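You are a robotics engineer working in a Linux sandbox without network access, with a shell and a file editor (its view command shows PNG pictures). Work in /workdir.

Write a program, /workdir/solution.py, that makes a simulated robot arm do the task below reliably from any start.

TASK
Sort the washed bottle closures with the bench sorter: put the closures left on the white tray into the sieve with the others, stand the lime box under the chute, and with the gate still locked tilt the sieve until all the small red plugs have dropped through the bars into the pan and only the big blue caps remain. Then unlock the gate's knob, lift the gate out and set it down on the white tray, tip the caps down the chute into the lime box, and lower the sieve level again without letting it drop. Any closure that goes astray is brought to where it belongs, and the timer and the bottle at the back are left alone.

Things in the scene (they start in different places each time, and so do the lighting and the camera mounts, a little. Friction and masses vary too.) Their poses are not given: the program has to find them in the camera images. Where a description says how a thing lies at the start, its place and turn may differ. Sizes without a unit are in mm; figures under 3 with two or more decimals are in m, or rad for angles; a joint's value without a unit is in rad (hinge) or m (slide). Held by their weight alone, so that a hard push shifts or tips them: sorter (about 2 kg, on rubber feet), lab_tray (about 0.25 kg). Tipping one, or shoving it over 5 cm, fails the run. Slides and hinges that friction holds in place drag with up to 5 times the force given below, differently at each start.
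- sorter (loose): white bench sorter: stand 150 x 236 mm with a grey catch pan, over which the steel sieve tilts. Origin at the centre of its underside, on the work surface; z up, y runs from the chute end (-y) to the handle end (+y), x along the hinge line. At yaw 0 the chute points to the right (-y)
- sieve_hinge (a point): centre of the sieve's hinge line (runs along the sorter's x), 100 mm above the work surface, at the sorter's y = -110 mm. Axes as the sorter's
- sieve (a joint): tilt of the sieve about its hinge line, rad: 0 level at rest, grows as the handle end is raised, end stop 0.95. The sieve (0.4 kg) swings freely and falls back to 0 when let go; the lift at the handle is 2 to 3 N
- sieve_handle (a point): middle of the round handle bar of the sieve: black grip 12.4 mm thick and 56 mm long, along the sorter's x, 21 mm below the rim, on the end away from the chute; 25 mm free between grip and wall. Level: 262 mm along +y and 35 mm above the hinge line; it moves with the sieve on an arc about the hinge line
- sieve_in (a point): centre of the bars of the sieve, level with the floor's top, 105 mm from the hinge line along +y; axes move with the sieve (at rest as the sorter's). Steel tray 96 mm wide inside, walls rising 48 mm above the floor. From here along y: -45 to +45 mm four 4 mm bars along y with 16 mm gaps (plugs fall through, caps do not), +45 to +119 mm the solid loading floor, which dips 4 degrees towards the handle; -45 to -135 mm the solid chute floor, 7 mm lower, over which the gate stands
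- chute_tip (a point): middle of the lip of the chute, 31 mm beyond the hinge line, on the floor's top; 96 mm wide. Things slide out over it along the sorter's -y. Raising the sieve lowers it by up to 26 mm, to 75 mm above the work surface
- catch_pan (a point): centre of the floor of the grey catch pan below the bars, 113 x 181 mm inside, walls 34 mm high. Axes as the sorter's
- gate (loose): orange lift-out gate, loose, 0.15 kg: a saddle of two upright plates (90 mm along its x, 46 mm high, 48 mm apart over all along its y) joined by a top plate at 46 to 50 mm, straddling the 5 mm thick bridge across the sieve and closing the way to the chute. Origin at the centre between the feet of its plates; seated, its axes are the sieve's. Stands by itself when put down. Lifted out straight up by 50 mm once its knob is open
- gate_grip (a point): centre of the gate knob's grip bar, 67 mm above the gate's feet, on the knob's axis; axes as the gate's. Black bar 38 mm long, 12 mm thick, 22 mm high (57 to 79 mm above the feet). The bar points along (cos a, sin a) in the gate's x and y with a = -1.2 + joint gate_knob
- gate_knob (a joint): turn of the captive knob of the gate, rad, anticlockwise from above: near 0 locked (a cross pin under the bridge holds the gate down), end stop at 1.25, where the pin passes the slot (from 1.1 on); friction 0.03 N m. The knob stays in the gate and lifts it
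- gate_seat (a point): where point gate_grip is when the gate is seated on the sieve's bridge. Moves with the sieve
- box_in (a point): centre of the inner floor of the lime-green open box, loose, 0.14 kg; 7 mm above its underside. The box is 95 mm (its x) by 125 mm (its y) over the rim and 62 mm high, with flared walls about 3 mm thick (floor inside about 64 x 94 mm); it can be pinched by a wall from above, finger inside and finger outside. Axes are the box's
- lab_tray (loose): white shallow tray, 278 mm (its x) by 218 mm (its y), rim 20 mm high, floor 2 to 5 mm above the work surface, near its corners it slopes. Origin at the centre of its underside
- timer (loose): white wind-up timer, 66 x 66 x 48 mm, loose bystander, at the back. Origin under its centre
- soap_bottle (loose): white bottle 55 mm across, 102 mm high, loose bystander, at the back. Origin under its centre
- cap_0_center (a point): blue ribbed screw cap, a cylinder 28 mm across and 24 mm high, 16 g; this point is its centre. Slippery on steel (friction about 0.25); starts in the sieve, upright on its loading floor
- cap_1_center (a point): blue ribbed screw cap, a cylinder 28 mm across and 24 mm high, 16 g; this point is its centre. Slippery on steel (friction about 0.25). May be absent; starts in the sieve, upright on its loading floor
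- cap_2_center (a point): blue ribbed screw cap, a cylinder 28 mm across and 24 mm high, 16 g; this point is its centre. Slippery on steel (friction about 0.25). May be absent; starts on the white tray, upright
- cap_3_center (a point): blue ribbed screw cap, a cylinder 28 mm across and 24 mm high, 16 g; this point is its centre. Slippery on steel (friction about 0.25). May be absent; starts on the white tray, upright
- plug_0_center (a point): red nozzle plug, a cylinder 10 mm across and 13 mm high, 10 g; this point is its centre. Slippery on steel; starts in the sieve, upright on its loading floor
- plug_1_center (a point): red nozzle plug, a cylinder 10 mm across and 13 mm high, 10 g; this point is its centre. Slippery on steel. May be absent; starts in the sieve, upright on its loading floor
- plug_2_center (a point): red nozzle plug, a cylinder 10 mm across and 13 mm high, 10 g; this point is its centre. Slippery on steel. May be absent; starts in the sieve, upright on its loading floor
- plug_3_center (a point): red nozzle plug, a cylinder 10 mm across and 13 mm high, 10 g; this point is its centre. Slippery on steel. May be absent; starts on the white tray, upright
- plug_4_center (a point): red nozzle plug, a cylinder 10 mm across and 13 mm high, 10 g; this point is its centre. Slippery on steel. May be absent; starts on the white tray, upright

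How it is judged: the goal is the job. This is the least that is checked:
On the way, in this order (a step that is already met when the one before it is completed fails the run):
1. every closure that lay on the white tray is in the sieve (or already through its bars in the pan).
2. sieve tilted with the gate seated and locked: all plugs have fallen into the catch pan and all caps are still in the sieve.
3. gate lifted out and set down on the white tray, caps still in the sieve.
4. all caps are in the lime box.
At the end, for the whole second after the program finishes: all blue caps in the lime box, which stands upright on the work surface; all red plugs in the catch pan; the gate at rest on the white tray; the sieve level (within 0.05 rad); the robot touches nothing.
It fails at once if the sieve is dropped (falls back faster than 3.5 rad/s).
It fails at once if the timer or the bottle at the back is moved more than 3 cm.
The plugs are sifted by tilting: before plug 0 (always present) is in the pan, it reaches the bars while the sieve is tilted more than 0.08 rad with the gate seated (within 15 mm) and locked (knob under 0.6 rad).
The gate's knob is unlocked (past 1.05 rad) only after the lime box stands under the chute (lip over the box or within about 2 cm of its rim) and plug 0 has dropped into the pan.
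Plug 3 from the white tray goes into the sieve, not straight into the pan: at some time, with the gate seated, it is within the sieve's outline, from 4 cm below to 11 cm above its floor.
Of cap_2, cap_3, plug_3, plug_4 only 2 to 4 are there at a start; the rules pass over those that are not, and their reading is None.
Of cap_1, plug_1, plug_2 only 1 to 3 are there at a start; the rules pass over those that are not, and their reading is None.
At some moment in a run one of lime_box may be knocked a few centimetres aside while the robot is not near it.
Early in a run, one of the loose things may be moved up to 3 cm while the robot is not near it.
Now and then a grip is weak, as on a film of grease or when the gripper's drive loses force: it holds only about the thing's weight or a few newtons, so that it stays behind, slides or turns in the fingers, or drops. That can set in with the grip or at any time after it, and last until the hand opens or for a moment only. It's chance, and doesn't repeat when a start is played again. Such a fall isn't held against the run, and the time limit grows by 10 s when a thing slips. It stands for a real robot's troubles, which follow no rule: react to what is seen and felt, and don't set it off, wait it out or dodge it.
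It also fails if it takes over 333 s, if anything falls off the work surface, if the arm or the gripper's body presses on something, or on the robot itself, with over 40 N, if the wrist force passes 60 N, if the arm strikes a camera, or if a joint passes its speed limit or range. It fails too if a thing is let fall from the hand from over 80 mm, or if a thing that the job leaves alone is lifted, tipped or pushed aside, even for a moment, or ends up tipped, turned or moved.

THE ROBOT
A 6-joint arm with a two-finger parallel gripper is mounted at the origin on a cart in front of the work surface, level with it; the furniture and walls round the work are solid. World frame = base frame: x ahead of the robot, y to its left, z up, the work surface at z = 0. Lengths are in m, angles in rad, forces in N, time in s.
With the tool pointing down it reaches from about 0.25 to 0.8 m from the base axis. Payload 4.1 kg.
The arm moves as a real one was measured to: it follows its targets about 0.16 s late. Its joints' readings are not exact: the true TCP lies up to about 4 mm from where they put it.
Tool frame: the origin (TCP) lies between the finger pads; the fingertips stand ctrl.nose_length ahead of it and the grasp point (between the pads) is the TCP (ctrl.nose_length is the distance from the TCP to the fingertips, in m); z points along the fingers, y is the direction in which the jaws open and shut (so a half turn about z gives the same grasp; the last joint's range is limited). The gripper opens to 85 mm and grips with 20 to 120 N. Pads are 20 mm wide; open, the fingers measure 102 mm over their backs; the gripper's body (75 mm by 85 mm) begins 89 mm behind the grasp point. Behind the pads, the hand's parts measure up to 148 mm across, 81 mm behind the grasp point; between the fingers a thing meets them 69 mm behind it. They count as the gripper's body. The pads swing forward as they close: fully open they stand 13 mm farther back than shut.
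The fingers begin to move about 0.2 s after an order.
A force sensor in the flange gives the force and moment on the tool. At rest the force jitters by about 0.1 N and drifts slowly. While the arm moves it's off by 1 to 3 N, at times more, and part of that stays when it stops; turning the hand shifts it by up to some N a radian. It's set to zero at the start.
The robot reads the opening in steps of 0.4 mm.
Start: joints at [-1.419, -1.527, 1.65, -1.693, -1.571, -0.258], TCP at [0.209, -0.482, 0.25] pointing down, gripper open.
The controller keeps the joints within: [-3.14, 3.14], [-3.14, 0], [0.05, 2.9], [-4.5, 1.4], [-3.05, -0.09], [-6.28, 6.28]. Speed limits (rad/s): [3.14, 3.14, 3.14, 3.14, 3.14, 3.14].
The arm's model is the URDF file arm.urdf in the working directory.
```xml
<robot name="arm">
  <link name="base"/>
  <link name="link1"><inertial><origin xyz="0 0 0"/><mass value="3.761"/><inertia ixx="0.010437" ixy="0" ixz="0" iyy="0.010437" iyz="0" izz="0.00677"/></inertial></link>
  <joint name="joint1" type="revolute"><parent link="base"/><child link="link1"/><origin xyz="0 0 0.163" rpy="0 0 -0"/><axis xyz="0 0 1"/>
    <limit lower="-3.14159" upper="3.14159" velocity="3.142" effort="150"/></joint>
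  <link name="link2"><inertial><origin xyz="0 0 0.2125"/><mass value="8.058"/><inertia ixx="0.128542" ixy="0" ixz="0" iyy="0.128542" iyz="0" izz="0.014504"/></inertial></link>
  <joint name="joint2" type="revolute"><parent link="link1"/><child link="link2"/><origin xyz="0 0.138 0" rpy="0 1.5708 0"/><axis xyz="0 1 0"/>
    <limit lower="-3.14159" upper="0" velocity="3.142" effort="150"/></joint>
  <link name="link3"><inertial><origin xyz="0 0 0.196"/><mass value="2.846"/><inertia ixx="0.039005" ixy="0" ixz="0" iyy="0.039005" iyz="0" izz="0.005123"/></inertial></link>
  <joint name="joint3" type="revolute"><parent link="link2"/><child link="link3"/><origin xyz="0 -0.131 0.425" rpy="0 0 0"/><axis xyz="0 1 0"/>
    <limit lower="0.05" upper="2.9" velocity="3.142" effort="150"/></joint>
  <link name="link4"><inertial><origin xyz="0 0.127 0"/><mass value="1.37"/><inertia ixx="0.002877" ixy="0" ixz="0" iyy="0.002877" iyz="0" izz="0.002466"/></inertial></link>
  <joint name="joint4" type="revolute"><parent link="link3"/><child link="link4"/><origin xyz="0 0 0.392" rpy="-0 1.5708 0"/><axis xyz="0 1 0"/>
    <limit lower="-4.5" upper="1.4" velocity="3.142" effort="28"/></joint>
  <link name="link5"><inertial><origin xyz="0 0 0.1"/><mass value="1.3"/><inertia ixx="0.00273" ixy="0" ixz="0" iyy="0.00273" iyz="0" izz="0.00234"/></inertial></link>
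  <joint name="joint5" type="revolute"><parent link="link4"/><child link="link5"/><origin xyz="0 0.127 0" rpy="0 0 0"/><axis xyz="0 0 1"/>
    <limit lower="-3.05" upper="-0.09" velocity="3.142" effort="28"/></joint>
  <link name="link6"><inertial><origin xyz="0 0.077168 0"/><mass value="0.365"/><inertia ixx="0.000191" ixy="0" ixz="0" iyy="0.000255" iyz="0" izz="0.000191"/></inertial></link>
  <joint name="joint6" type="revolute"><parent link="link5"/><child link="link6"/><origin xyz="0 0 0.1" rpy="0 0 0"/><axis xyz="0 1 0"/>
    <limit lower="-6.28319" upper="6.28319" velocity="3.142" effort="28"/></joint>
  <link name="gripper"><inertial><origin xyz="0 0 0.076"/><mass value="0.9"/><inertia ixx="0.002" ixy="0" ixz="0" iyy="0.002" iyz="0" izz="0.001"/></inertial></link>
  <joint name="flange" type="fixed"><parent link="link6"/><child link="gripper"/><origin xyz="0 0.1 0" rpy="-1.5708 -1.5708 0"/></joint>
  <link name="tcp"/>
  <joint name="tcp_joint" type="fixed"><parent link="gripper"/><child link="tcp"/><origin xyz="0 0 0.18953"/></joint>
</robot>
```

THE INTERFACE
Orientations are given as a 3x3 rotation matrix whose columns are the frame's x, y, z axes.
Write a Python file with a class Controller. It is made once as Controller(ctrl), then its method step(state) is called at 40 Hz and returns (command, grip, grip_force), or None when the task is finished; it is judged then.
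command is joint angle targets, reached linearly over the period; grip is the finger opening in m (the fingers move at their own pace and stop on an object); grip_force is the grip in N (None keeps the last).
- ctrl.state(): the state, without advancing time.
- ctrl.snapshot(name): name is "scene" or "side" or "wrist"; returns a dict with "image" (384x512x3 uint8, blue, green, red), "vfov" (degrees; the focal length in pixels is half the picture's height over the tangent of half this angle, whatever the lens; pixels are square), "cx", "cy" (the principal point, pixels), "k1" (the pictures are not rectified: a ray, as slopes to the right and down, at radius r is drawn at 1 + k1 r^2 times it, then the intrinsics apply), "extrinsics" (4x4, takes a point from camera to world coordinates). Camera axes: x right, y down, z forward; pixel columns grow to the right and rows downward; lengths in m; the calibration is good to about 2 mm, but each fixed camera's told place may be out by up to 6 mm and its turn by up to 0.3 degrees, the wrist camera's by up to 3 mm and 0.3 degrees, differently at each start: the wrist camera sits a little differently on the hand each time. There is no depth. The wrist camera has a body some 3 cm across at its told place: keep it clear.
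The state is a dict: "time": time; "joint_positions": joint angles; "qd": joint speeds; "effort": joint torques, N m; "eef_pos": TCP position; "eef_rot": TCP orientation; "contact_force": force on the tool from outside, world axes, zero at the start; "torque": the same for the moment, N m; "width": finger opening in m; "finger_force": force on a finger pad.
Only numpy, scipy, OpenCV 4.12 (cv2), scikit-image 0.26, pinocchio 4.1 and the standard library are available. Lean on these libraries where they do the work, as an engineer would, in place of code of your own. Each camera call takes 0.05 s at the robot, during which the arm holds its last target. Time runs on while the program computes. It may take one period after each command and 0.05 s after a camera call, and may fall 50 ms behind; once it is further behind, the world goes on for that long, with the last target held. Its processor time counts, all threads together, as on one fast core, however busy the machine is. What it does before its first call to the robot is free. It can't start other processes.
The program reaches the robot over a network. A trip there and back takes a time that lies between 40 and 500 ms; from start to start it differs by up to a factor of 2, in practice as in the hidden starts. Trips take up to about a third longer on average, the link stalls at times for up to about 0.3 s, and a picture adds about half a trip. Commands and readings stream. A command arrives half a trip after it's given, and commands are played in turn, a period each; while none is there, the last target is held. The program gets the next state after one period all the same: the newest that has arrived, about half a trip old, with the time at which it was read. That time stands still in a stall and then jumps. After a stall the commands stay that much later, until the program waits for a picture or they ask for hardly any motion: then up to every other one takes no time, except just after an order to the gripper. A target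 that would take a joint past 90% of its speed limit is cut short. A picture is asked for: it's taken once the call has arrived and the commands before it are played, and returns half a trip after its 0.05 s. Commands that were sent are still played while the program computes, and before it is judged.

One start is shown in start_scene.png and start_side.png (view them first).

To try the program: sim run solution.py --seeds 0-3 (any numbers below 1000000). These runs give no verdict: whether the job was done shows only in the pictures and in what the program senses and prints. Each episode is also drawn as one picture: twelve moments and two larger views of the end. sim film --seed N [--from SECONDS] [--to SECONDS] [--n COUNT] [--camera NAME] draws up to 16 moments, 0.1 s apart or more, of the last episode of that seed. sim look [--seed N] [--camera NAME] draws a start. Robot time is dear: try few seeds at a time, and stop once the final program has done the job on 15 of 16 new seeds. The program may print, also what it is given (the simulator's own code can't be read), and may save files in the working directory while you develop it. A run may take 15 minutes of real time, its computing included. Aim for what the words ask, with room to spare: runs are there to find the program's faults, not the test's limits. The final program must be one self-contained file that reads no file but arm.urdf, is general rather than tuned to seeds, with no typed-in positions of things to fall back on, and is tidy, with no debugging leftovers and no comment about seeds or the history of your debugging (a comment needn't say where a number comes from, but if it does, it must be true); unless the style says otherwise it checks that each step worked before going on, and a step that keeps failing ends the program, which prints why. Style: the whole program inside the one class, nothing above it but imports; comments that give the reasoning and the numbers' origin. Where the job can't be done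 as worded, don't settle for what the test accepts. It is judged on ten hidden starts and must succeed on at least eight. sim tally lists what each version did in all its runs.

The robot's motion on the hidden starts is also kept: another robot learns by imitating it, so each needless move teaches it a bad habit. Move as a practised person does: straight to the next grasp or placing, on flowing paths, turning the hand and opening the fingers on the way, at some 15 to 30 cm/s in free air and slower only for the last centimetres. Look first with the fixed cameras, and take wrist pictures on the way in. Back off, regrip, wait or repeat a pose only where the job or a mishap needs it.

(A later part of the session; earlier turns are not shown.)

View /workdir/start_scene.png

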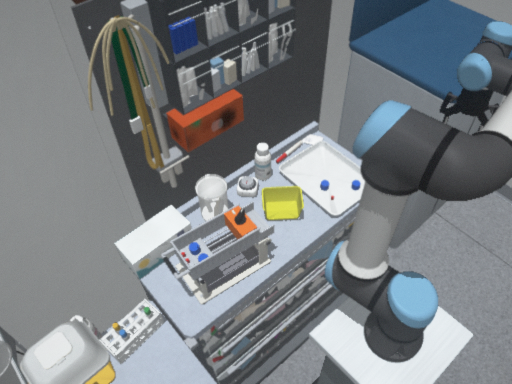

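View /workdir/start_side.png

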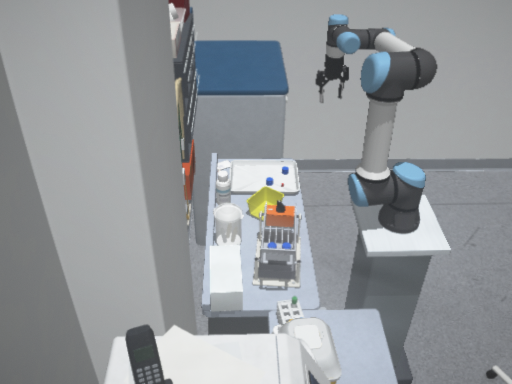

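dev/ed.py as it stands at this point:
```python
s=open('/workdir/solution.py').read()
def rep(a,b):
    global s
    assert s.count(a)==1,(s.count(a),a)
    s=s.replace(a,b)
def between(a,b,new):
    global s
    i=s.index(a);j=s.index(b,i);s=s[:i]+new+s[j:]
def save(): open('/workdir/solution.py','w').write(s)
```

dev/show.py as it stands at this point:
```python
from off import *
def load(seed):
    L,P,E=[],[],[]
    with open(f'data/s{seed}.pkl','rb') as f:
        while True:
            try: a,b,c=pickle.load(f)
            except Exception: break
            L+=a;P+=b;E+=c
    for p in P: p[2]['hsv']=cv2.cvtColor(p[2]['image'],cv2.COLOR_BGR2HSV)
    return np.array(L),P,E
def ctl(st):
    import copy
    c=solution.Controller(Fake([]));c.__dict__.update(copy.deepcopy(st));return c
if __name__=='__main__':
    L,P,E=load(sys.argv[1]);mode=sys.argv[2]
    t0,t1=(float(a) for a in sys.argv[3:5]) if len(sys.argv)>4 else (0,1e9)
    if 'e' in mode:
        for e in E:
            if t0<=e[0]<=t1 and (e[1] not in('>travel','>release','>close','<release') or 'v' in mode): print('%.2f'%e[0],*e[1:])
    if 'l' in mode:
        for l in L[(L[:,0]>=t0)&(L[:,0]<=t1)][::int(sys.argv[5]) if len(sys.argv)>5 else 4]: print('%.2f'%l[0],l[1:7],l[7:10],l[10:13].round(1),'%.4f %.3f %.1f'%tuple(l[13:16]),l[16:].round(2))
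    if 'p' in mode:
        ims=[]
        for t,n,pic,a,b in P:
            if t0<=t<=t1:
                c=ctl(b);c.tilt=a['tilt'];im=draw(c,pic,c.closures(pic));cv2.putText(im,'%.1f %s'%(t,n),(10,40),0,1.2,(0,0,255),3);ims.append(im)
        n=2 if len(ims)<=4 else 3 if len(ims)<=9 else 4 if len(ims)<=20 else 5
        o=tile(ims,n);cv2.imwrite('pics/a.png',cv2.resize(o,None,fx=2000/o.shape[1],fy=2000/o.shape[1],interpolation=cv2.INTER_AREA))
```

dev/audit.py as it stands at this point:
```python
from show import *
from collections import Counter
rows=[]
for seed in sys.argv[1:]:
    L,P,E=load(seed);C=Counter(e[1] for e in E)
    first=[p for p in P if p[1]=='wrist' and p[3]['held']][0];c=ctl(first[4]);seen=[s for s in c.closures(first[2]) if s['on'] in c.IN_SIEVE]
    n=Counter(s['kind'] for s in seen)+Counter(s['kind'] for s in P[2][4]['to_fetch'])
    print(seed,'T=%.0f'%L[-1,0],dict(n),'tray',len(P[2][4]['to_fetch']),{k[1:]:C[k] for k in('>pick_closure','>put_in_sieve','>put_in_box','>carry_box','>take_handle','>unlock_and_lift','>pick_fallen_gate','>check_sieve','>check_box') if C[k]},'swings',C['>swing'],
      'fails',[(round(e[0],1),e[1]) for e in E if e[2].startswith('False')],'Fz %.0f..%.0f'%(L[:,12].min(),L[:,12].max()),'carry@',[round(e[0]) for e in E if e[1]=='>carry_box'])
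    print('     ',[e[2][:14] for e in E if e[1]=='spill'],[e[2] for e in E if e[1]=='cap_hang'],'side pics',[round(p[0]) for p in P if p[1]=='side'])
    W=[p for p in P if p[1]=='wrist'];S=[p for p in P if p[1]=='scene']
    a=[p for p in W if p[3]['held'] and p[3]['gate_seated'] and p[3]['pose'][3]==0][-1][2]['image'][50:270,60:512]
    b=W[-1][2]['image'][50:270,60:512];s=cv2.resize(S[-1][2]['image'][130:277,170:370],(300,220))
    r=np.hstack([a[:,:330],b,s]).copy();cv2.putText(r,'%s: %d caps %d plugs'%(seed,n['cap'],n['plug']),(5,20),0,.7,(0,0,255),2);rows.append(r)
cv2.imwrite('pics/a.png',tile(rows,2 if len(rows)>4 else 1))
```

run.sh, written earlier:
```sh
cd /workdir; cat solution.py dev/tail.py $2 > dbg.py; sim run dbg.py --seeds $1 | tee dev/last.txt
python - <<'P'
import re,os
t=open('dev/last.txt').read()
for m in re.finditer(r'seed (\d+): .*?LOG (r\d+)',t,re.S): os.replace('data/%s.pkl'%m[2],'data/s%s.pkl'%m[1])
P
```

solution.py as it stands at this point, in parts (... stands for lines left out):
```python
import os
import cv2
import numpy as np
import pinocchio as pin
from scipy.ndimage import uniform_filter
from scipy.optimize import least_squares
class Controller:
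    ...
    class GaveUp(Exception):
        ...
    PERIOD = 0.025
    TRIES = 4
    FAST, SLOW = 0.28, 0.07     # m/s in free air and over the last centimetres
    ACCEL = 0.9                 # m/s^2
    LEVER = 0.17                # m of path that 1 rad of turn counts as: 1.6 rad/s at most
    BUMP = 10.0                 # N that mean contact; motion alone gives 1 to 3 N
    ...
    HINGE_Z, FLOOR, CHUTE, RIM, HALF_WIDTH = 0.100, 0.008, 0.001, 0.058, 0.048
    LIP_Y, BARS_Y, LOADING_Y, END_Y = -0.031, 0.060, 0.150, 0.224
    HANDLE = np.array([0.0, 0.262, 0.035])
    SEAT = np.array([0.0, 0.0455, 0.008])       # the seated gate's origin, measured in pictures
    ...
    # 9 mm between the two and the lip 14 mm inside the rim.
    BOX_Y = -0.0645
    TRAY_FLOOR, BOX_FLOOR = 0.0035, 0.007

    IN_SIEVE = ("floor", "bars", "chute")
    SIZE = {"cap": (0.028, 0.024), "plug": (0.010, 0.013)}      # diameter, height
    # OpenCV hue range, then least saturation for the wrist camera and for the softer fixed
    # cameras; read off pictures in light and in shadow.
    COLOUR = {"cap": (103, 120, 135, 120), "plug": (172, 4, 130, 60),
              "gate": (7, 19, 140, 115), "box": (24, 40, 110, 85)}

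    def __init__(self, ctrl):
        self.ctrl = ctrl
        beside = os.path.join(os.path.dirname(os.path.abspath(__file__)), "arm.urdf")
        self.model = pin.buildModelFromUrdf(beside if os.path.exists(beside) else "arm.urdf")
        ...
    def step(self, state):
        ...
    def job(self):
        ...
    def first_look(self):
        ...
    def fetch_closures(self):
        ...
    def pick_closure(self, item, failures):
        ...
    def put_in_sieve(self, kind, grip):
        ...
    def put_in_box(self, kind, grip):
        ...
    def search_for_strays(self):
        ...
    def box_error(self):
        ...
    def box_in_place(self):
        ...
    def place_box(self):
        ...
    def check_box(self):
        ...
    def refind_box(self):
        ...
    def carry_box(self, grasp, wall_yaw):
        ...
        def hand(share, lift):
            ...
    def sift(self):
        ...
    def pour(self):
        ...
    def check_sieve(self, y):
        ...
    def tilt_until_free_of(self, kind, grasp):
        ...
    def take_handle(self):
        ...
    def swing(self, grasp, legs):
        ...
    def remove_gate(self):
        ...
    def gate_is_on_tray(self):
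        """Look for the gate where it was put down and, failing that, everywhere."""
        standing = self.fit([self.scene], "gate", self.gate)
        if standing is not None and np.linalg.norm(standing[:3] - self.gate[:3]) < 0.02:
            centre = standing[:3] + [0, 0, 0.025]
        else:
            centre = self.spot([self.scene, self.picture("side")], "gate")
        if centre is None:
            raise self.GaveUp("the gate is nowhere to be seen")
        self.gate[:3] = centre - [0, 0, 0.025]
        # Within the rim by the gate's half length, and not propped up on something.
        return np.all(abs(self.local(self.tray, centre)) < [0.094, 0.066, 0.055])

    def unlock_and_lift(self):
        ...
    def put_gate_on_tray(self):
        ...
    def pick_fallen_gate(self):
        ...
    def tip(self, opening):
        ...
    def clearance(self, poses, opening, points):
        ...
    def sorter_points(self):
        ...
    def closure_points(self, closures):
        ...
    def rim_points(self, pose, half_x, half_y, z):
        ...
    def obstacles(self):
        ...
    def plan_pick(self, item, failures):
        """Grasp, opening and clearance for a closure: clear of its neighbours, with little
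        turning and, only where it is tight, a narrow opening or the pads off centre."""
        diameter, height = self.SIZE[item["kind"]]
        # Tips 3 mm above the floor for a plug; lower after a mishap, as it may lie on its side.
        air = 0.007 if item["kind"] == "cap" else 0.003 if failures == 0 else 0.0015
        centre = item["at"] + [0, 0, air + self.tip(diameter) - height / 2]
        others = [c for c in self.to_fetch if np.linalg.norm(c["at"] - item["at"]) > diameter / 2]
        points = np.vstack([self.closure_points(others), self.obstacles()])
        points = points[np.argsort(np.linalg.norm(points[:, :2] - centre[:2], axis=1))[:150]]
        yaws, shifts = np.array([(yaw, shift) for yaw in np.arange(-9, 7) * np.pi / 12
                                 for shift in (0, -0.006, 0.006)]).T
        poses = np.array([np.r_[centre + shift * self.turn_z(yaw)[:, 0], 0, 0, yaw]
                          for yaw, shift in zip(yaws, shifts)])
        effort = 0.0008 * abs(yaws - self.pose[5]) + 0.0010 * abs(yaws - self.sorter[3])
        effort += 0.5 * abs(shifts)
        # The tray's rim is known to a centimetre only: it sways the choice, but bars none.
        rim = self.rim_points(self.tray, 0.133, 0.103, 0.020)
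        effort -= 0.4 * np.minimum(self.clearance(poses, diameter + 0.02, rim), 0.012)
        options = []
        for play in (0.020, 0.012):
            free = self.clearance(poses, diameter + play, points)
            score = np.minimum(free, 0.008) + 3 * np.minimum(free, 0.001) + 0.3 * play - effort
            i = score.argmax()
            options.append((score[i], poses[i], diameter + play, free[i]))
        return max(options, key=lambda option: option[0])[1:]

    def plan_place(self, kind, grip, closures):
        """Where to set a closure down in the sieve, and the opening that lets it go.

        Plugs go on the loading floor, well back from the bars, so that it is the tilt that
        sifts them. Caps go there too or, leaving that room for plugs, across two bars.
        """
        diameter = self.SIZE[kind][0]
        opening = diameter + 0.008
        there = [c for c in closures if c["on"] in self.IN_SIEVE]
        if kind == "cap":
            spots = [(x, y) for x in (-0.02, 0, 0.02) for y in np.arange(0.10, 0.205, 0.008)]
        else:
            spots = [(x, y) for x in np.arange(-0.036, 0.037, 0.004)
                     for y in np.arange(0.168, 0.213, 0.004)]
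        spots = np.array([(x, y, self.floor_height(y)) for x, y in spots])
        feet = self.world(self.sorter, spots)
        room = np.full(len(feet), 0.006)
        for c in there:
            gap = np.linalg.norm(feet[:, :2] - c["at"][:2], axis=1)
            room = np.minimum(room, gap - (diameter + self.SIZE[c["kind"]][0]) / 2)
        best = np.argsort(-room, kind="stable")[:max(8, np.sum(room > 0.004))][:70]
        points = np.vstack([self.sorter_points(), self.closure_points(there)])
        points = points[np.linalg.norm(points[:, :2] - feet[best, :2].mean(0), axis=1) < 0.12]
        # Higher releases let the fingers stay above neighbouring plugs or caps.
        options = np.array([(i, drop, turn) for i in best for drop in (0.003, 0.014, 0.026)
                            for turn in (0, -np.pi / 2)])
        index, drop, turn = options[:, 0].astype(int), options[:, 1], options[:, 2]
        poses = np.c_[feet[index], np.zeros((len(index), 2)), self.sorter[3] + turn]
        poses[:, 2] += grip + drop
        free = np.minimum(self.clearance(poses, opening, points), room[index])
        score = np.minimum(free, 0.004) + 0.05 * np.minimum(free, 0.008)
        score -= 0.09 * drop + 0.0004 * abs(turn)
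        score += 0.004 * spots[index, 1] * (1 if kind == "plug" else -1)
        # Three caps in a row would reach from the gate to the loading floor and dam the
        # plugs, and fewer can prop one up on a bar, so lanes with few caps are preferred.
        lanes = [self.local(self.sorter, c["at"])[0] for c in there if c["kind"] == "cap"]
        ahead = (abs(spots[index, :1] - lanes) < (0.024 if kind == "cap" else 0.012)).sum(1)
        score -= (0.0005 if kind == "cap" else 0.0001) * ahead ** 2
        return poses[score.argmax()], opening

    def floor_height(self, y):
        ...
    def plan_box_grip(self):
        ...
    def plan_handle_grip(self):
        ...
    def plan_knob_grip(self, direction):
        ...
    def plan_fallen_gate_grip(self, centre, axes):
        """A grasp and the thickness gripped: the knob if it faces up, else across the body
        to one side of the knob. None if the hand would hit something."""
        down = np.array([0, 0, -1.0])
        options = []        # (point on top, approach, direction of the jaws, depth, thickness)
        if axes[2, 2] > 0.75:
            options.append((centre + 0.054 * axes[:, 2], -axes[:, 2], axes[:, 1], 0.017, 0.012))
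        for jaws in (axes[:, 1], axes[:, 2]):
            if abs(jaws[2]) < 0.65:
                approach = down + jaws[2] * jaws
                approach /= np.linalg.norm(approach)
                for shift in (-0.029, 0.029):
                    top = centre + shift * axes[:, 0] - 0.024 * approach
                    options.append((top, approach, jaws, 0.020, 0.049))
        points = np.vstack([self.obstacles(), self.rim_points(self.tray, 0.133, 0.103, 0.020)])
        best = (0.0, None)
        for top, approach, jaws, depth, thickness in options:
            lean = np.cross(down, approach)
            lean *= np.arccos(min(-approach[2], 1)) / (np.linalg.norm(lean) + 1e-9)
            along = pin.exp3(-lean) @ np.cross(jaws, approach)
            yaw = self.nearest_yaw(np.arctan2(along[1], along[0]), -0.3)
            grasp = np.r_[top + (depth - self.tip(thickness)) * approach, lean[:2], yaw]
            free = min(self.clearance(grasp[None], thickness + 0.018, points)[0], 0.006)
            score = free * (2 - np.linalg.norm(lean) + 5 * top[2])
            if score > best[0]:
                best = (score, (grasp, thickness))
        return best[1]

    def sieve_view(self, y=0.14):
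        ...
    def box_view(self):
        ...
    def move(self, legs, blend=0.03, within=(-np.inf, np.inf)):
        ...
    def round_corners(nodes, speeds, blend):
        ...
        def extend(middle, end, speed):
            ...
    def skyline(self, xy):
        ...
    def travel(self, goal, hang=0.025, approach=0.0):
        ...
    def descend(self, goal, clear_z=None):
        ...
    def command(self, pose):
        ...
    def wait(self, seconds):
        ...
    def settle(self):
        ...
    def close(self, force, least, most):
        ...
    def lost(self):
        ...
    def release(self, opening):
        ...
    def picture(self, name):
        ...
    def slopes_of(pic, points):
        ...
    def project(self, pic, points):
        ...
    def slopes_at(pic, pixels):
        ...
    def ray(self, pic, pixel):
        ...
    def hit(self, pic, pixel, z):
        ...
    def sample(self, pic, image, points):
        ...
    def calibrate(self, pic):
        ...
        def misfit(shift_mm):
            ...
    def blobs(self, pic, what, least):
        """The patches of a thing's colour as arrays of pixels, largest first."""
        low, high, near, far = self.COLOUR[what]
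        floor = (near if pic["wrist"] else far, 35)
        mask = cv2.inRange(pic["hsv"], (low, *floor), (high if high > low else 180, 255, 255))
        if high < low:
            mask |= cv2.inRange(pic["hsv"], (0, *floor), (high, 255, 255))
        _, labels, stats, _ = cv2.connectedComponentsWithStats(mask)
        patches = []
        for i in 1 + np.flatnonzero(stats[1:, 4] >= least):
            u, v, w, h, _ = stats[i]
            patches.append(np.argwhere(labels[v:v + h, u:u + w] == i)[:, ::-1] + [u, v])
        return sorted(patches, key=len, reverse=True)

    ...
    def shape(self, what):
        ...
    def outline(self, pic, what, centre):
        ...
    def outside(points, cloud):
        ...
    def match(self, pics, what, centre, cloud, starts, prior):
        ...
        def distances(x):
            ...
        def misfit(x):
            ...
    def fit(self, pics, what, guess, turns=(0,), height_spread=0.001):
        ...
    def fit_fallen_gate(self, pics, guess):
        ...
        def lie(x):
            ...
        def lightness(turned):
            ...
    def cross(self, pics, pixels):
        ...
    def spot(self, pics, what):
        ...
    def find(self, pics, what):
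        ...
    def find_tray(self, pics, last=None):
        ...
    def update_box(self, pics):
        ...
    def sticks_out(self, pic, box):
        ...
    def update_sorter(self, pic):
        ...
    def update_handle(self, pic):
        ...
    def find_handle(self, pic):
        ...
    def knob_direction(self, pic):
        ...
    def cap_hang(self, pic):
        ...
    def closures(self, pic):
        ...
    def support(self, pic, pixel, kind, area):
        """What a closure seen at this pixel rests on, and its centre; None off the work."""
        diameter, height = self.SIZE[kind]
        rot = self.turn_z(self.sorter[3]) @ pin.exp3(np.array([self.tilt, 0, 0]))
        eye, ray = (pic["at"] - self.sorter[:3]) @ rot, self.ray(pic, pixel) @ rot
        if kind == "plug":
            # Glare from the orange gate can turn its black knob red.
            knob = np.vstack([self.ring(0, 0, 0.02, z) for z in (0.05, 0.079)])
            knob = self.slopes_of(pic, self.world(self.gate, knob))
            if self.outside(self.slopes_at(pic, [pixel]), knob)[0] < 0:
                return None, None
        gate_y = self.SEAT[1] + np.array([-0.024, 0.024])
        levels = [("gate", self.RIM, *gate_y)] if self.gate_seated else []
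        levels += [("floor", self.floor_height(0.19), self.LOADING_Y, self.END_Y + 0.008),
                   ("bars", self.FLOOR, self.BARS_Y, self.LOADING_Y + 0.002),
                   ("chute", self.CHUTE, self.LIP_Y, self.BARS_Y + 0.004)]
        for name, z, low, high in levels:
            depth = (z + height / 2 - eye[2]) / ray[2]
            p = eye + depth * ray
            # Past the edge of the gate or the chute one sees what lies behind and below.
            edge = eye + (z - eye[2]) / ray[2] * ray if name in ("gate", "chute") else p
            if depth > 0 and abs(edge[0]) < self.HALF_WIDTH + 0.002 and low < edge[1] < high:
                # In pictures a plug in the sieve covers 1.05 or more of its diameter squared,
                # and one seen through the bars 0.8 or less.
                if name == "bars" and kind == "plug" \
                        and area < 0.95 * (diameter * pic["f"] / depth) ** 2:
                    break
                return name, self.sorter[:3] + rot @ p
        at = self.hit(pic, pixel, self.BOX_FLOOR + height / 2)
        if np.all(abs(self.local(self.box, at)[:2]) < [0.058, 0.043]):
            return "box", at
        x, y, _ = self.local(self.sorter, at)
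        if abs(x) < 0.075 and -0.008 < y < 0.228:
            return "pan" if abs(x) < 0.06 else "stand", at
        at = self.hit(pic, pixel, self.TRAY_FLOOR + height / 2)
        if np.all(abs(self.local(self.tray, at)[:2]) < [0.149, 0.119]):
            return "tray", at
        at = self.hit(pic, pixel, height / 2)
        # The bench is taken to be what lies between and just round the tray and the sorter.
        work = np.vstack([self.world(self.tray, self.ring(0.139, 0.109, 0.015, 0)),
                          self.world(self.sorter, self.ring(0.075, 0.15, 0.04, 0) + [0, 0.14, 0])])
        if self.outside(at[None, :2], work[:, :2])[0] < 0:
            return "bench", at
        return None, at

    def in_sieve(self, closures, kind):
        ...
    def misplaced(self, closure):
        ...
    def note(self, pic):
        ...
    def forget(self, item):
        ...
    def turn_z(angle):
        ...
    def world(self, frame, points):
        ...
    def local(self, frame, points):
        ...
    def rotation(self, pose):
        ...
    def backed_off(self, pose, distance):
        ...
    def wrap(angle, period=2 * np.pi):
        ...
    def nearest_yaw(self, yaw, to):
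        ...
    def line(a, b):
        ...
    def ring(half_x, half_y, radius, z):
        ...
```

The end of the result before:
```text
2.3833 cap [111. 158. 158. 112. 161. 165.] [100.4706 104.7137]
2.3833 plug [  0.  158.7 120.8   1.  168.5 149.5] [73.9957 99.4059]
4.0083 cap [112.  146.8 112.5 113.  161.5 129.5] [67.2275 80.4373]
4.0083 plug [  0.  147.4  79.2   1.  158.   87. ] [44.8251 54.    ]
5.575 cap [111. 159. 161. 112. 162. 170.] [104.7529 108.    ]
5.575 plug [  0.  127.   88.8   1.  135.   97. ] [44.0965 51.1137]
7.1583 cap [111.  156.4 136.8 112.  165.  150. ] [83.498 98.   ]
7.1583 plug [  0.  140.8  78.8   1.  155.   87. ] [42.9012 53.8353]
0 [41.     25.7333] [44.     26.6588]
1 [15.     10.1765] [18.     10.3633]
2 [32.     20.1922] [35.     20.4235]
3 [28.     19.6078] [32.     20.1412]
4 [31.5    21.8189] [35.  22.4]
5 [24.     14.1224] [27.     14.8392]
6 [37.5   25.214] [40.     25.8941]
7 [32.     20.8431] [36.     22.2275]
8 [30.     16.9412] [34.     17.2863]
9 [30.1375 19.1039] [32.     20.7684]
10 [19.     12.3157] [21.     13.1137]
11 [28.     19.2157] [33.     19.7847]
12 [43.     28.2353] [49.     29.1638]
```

```bash
cd /workdir; cp solution.py dev/old.py; cat > dev/e4.py <<'E'
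from ed import *
rep('''    # cameras; read off pictures in light and in shadow.
    COLOUR = {"cap": (103, 120, 135, 120), "plug": (172, 4, 130, 60),''','''    # cameras; read off pictures in light, shadow and glare. The bench stays under 50.
    COLOUR = {"cap": (103, 120, 85, 120), "plug": (172, 4, 85, 60),''')
rep('''            patches.append(np.argwhere(labels[v:v + h, u:u + w] == i)[:, ::-1] + [u, v])
''','''            patch = np.argwhere(labels[v:v + h, u:u + w] == i)[:, ::-1] + [u, v]
            if pic["wrist"] and what in self.SIZE:
                # Glare pales a closure, so its edge is set relative to its own saturation.
                _, saturation, value = pic["hsv"][patch[:, 1], patch[:, 0]].T.astype(float)
                if np.median(saturation * value) / 255 < 30:    # a dim tint, not a thing
                    continue
                patch = patch[saturation > 0.58 * np.percentile(saturation, 75)]
            if len(patch) >= least:
                patches.append(patch)
''')
between('''        """A grasp and the thickness gripped''','''        points = np.vstack([self.obstacles(), self.rim''','''        """A grasp and the thickness gripped, or None if the hand would hit something.

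        It is the knob if that faces up, or the two plates from outside. Lying on a plate,
        the gate is taken by its top and the upper plate's edge, to one side of the knob.
        """
        down = np.array([0, 0, -1.0])
        options = []        # (point on top, approach, direction of the jaws, depth, thickness)
        if axes[2, 2] > 0.75:
            options.append((centre + 0.054 * axes[:, 2], -axes[:, 2], axes[:, 1], 0.017, 0.012))
        on_plate = abs(axes[2, 1]) > 0.7
        jaws = axes[:, 2 if on_plate else 1]
        approach = down + jaws[2] * jaws
        approach /= np.linalg.norm(approach)
        to_surface = np.min([0.045, 0.024, 0.025] / (abs(approach @ axes) + 1e-6))
        for shift in (-0.029, 0.029) if on_plate else (0,):
            top = centre + shift * axes[:, 0] - to_surface * approach
            options += [(top, approach, jaws, depth, 0.049) for depth in (0.022, 0.013)]
''')
rep('score = free * (2 - np.linalg.norm(lean) + 5 * top[2])','score = free * (2 - np.linalg.norm(lean) + 5 * top[2] + depth)')
rep('0.09 * drop + 0.0004 * abs(turn)','0.09 * drop + 0.0008 * abs(turn)')
rep('diameter + 0.02, rim), 0.012)','diameter + 0.02, rim), 0.008)')
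save()
E
python dev/e4.py; cat > dev/t11.py <<'E'
from show import *
import old,copy
from collections import Counter
for seed in range(1,13):
    L,P,E=load(seed);ar=[]
    for t,n,pic,a,b in P:
        if n!='wrist': continue
        c=ctl(b);c.tilt=a['tilt'];o=old.Controller(Fake([]));o.__dict__.update({k:getattr(c,k) for k in b});
        A=Counter((s['kind'],s['on']) for s in o.closures(pic));B=Counter((s['kind'],s['on']) for s in c.closures(pic))
        d={k:B[k]-A[k] for k in A|B if A[k]!=B[k] and k!=('plug','pan')}
        if d: print(seed,'%.1f'%t,d)
        for p in c.blobs(pic,'plug',20):
            on,at=c.support(pic,p.mean(0),'plug',len(p))
            if on in('floor','pan','bars') and a['tilt']==0 and a['pose'][3]==0 and abs(c.local(c.sorter,a['pose'][:3])[1]-.13)<.02:
                h=c.hit(pic,p.mean(0),.1145);ar.append((on,len(p)/(.01*pic['f']/((h-pic['at'])@pic['rot'][:,2]))**2))
    print(seed,'floor min %.2f'%min([v for k,v in ar if k=='floor']+[9]),'pan max %.2f'%max([v for k,v in ar if k!='floor']+[0]))
L,P,E=load(12);W=[p for p in P if 46<p[0]<64 and p[1]=='wrist' and p[3]['pose'][5]==0]
for i in range(0,len(W),2):
    c=ctl(W[i+1][4]);t=time.process_time();lie=c.fit_fallen_gate([W[i][2],W[i+1][2]],c.gate[:3]+[0,0,.025]);print(lie[0],lie[1].T.round(2).tolist(),c.plan_fallen_gate_grip(*lie),time.process_time()-t)
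E
python dev/t11.py
```

```text
1 40.5 {('cap', 'bars'): 1}
1 floor min 0.98 pan max 0.00
2 floor min 0.91 pan max 0.68
3 33.2 {('plug', 'floor'): -1}
3 floor min 1.01 pan max 0.65
4 floor min 1.03 pan max 0.70
5 floor min 1.00 pan max 0.28
6 floor min 0.93 pan max 0.70
7 floor min 1.04 pan max 0.38
8 floor min 0.92 pan max 0.47
9 2.4 {('plug', 'tray'): 1}
9 4.0 {('cap', 'tray'): 1}
9 5.6 {('plug', 'tray'): 1}
9 7.2 {('cap', 'tray'): 1}
9 8.8 {('plug', 'tray'): 1}
9 10.3 {('cap', 'tray'): 1}
9 12.0 {('plug', 'tray'): 1}
9 13.4 {('cap', 'tray'): 1}
9 15.0 {('plug', 'tray'): 1}
9 floor min 9.00 pan max 0.00
10 floor min 1.02 pan max 0.00
11 floor min 0.84 pan max 0.00
12 62.4 {('cap', 'bars'): -1}
12 71.6 {('cap', 'bars'): -1}
12 floor min 1.03 pan max 0.00
[ 0.4567 -0.0703  0.0474] [[-0.02, -0.01, 1.0], [0.32, 0.95, 0.02], [-0.95, 0.32, -0.01]] (array([ 0.4565, -0.0711,  0.0941,  0.0167, -0.0057, -0.3258]), 0.049) 0.14724166500000013
[ 0.4821 -0.0794  0.0474] [[0.01, -0.01, -1.0], [-0.39, -0.92, 0.0], [-0.92, 0.39, -0.01]] (array([ 0.4821, -0.0793,  0.0941, -0.0013,  0.0005, -0.3975]), 0.049) 0.13029966199999965
[ 0.503  -0.0904  0.0469] [[0.01, -0.01, -1.0], [-0.39, -0.92, 0.0], [-0.92, 0.39, -0.02]] (array([ 0.503 , -0.0903,  0.0846, -0.0023,  0.001 , -0.401 ]), 0.049) 0.14929520900000082
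```

```bash
cd /workdir; cat > dev/e5.py <<'E'
from ed import *
rep('covers 1.05 or more of','covers over 0.83 of')
rep('bars 0.8 or less.','bars 0.7 or less.')
rep('area < 0.95 * (diameter','area < 0.8 * (diameter')
rep('[0.094, 0.066, 0.055]','[0.094, 0.066, 0.07]')
save()
E
python dev/e5.py; python dev/show.py 11 e 13 30 | cut -c1-130 | grep -v -e '<travel True' -e '<descend True'
sed -i "s/    PLAN = .*/    PLAN = [('cap',.0),('gate',-.10),('gate',.025),('cap',-.09),('plug',.08),('plug',-.01)]/" dev/inj.py; rm -rf data/lock*; bash dev/run.sh 9,13-17 dev/inj.py | grep -v drawn; python dev/audit.py 9 13 14 15 16 17
```

View /workdir/pics/a.png

```text
14.87 <travel False w=0.0004
14.87 <put_in_sieve False w=0.0004
14.87 >search_for_strays ()
18.16 <search_for_strays None w=0.0848
18.16 >pick_closure ({'kind': 'plug', 'on': 'bench', 'at': array([0.4029, 0.063 , 0.0065])}, 1)
20.12 <pick_closure None w=0.0301
20.12 >pick_closure ({'kind': 'cap', 'on': 'tray', 'at': array([ 0.468 , -0.3429,  0.0155])}, 2)
22.59 >descend (array([ 0.4715, -0.3438,  0.0281,  0.    ,  0.    ,  0.    ]),)
24.27 <close True w=0.0262
24.27 <pick_closure 0.02458934256055363 w=0.0262
24.27 >put_in_sieve ('cap', np.float64(0.02458934256055363))
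27.03 cap_hang 0.0246
27.03 >descend (array([ 0.4238,  0.2236,  0.1356,  0.    ,  0.    , -0.1263]),)
28.70 <put_in_sieve True w=0.0321
28.70 >place_box ()
seed 9: ran (87.81 s, 0.11 s of it while the program computed)
  peaks (forces smoothed over 0.04 s; joint_speed as a share of its limit): {'wrist_N': 6.35, 'joint_speed': 0.54}
  printed:
    LOG r126947
    INJECT ('cap', 0.0)
    drop at 23.2167
    A cap slipped out of the fingers; looking for it.
    Done: caps in the box, plugs in the pan, gate on the tray, sieve level.
seed 13: ran (70.71 s, 0.08 s of it while the program computed)
  peaks (forces smoothed over 0.04 s; joint_speed as a share of its limit): {'wrist_N': 6.36, 'joint_speed': 0.54}
  printed:
    LOG r119030
    INJECT ('gate', 0.025)
    drop at 66.7917
    The gate slipped out of the fingers.
    Giving up: the gate is nowhere to be seen
seed 14: ran (84.11 s, 0.16 s of it while the program computed)
  peaks (forces smoothed over 0.04 s; joint_speed as a share of its limit): {'wrist_N': 8.81, 'joint_speed': 0.39}
  printed:
    LOG r117883
    INJECT ('gate', -0.1)
    drop at 60.0167
    The gate slipped out of the fingers.
    Done: caps in the box, plugs in the pan, gate on the tray, sieve level.
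seed 15: ran (71.58 s, 0.06 s of it while the program computed)
  peaks (forces smoothed over 0.04 s; joint_speed as a share of its limit): {'wrist_N': 11.7, 'joint_speed': 0.39}
  printed:
    LOG r142064
    INJECT ('cap', -0.09)
    drop at 14.2833
    A cap slipped out of the fingers; looking for it.
    Done: caps in the box, plugs in the pan, gate on the tray, sieve level.
seed 16: ran (78.79 s, 0.07 s of it while the program computed)
  peaks (forces smoothed over 0.04 s; joint_speed as a share of its limit): {'wrist_N': 7.18, 'joint_speed': 0.46}
  printed:
    LOG r126906
    INJECT ('plug', 0.08)
    drop at 14.3
    A plug slipped out of the fingers; looking for it.
    Done: caps in the box, plugs in the pan, gate on the tray, sieve level.
seed 17: ran (71.56 s, 0.07 s of it while the program computed)
  peaks (forces smoothed over 0.04 s; joint_speed as a share of its limit): {'wrist_N': 7.09, 'joint_speed': 0.54}
  printed:
    LOG r115389
    INJECT ('plug', -0.01)
    drop at 5.5167
    A plug slipped out of the fingers; looking for it.
    Done: caps in the box, plugs in the pan, gate on the tray, sieve level.
6 run
9 T=86 {'cap': 3, 'plug': 4} tray 4 {'pick_closure': 5, 'put_in_sieve': 5, 'carry_box': 2, 'take_handle': 2, 'unlock_and_lift': 1, 'check_sieve': 2, 'check_box': 3} swings 4 fails [(24.1, '<travel'), (24.1, '<put_in_sieve'), (78.8, 'spill')] Fz -6..7 carry@ [45, 61]
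      ['True 110 0.000', 'False 81 -0.00'] ['0.0136', '0.0265'] side pics [0]
13 T=68 {'cap': 4, 'plug': 5} tray 4 {'pick_closure': 4, 'put_in_sieve': 4, 'carry_box': 2, 'take_handle': 1, 'unlock_and_lift': 1, 'check_sieve': 1, 'check_box': 3} swings 4 fails [(67.4, '<travel')] Fz -4..10 carry@ [38, 59]
      [] ['0.0234', '0.0235'] side pics [0, 68, 68]
14 T=82 {'cap': 4, 'plug': 4} tray 4 {'pick_closure': 4, 'put_in_sieve': 4, 'carry_box': 1, 'take_handle': 2, 'unlock_and_lift': 1, 'pick_fallen_gate': 1, 'check_sieve': 2, 'check_box': 3} swings 6 fails [(60.7, '<travel'), (75.3, 'spill')] Fz -6..11 carry@ [37]
      ['True 105 -0.00', 'False 77 -0.00'] ['0.0241', '0.0289'] side pics [0, 62]
15 T=69 {'cap': 4, 'plug': 3} tray 3 {'pick_closure': 4, 'put_in_sieve': 4, 'carry_box': 1, 'take_handle': 2, 'unlock_and_lift': 1, 'check_sieve': 2, 'check_box': 2} swings 4 fails [(15.1, '<travel'), (15.1, '<put_in_sieve'), (62.7, 'spill')] Fz -7..15 carry@ [35]
      ['True 103 0.000', 'False 76 -0.00'] ['0.0297', '0.0254'] side pics [0]
16 T=77 {'cap': 3, 'plug': 4} tray 3 {'pick_closure': 3, 'put_in_sieve': 3, 'carry_box': 1, 'take_handle': 3, 'unlock_and_lift': 1, 'check_sieve': 5, 'check_box': 2} swings 6 fails [(15.2, '<descend'), (15.2, '<put_in_sieve'), (69.9, 'spill')] Fz -4..14 carry@ [31]
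      ['True 98 -0.003', 'False 79 -0.00'] ['0.0248'] side pics [0]
17 T=70 {'cap': 3, 'plug': 4} tray 3 {'pick_closure': 4, 'put_in_sieve': 4, 'carry_box': 1, 'take_handle': 2, 'unlock_and_lift': 1, 'check_sieve': 2, 'check_box': 2} swings 4 fails [(6.2, '<travel'), (6.2, '<put_in_sieve'), (62.8, 'spill')] Fz -3..9 carry@ [36]
      ['True 118 -0.00', 'False 78 -0.00'] ['0.0246'] side pics [0]
```

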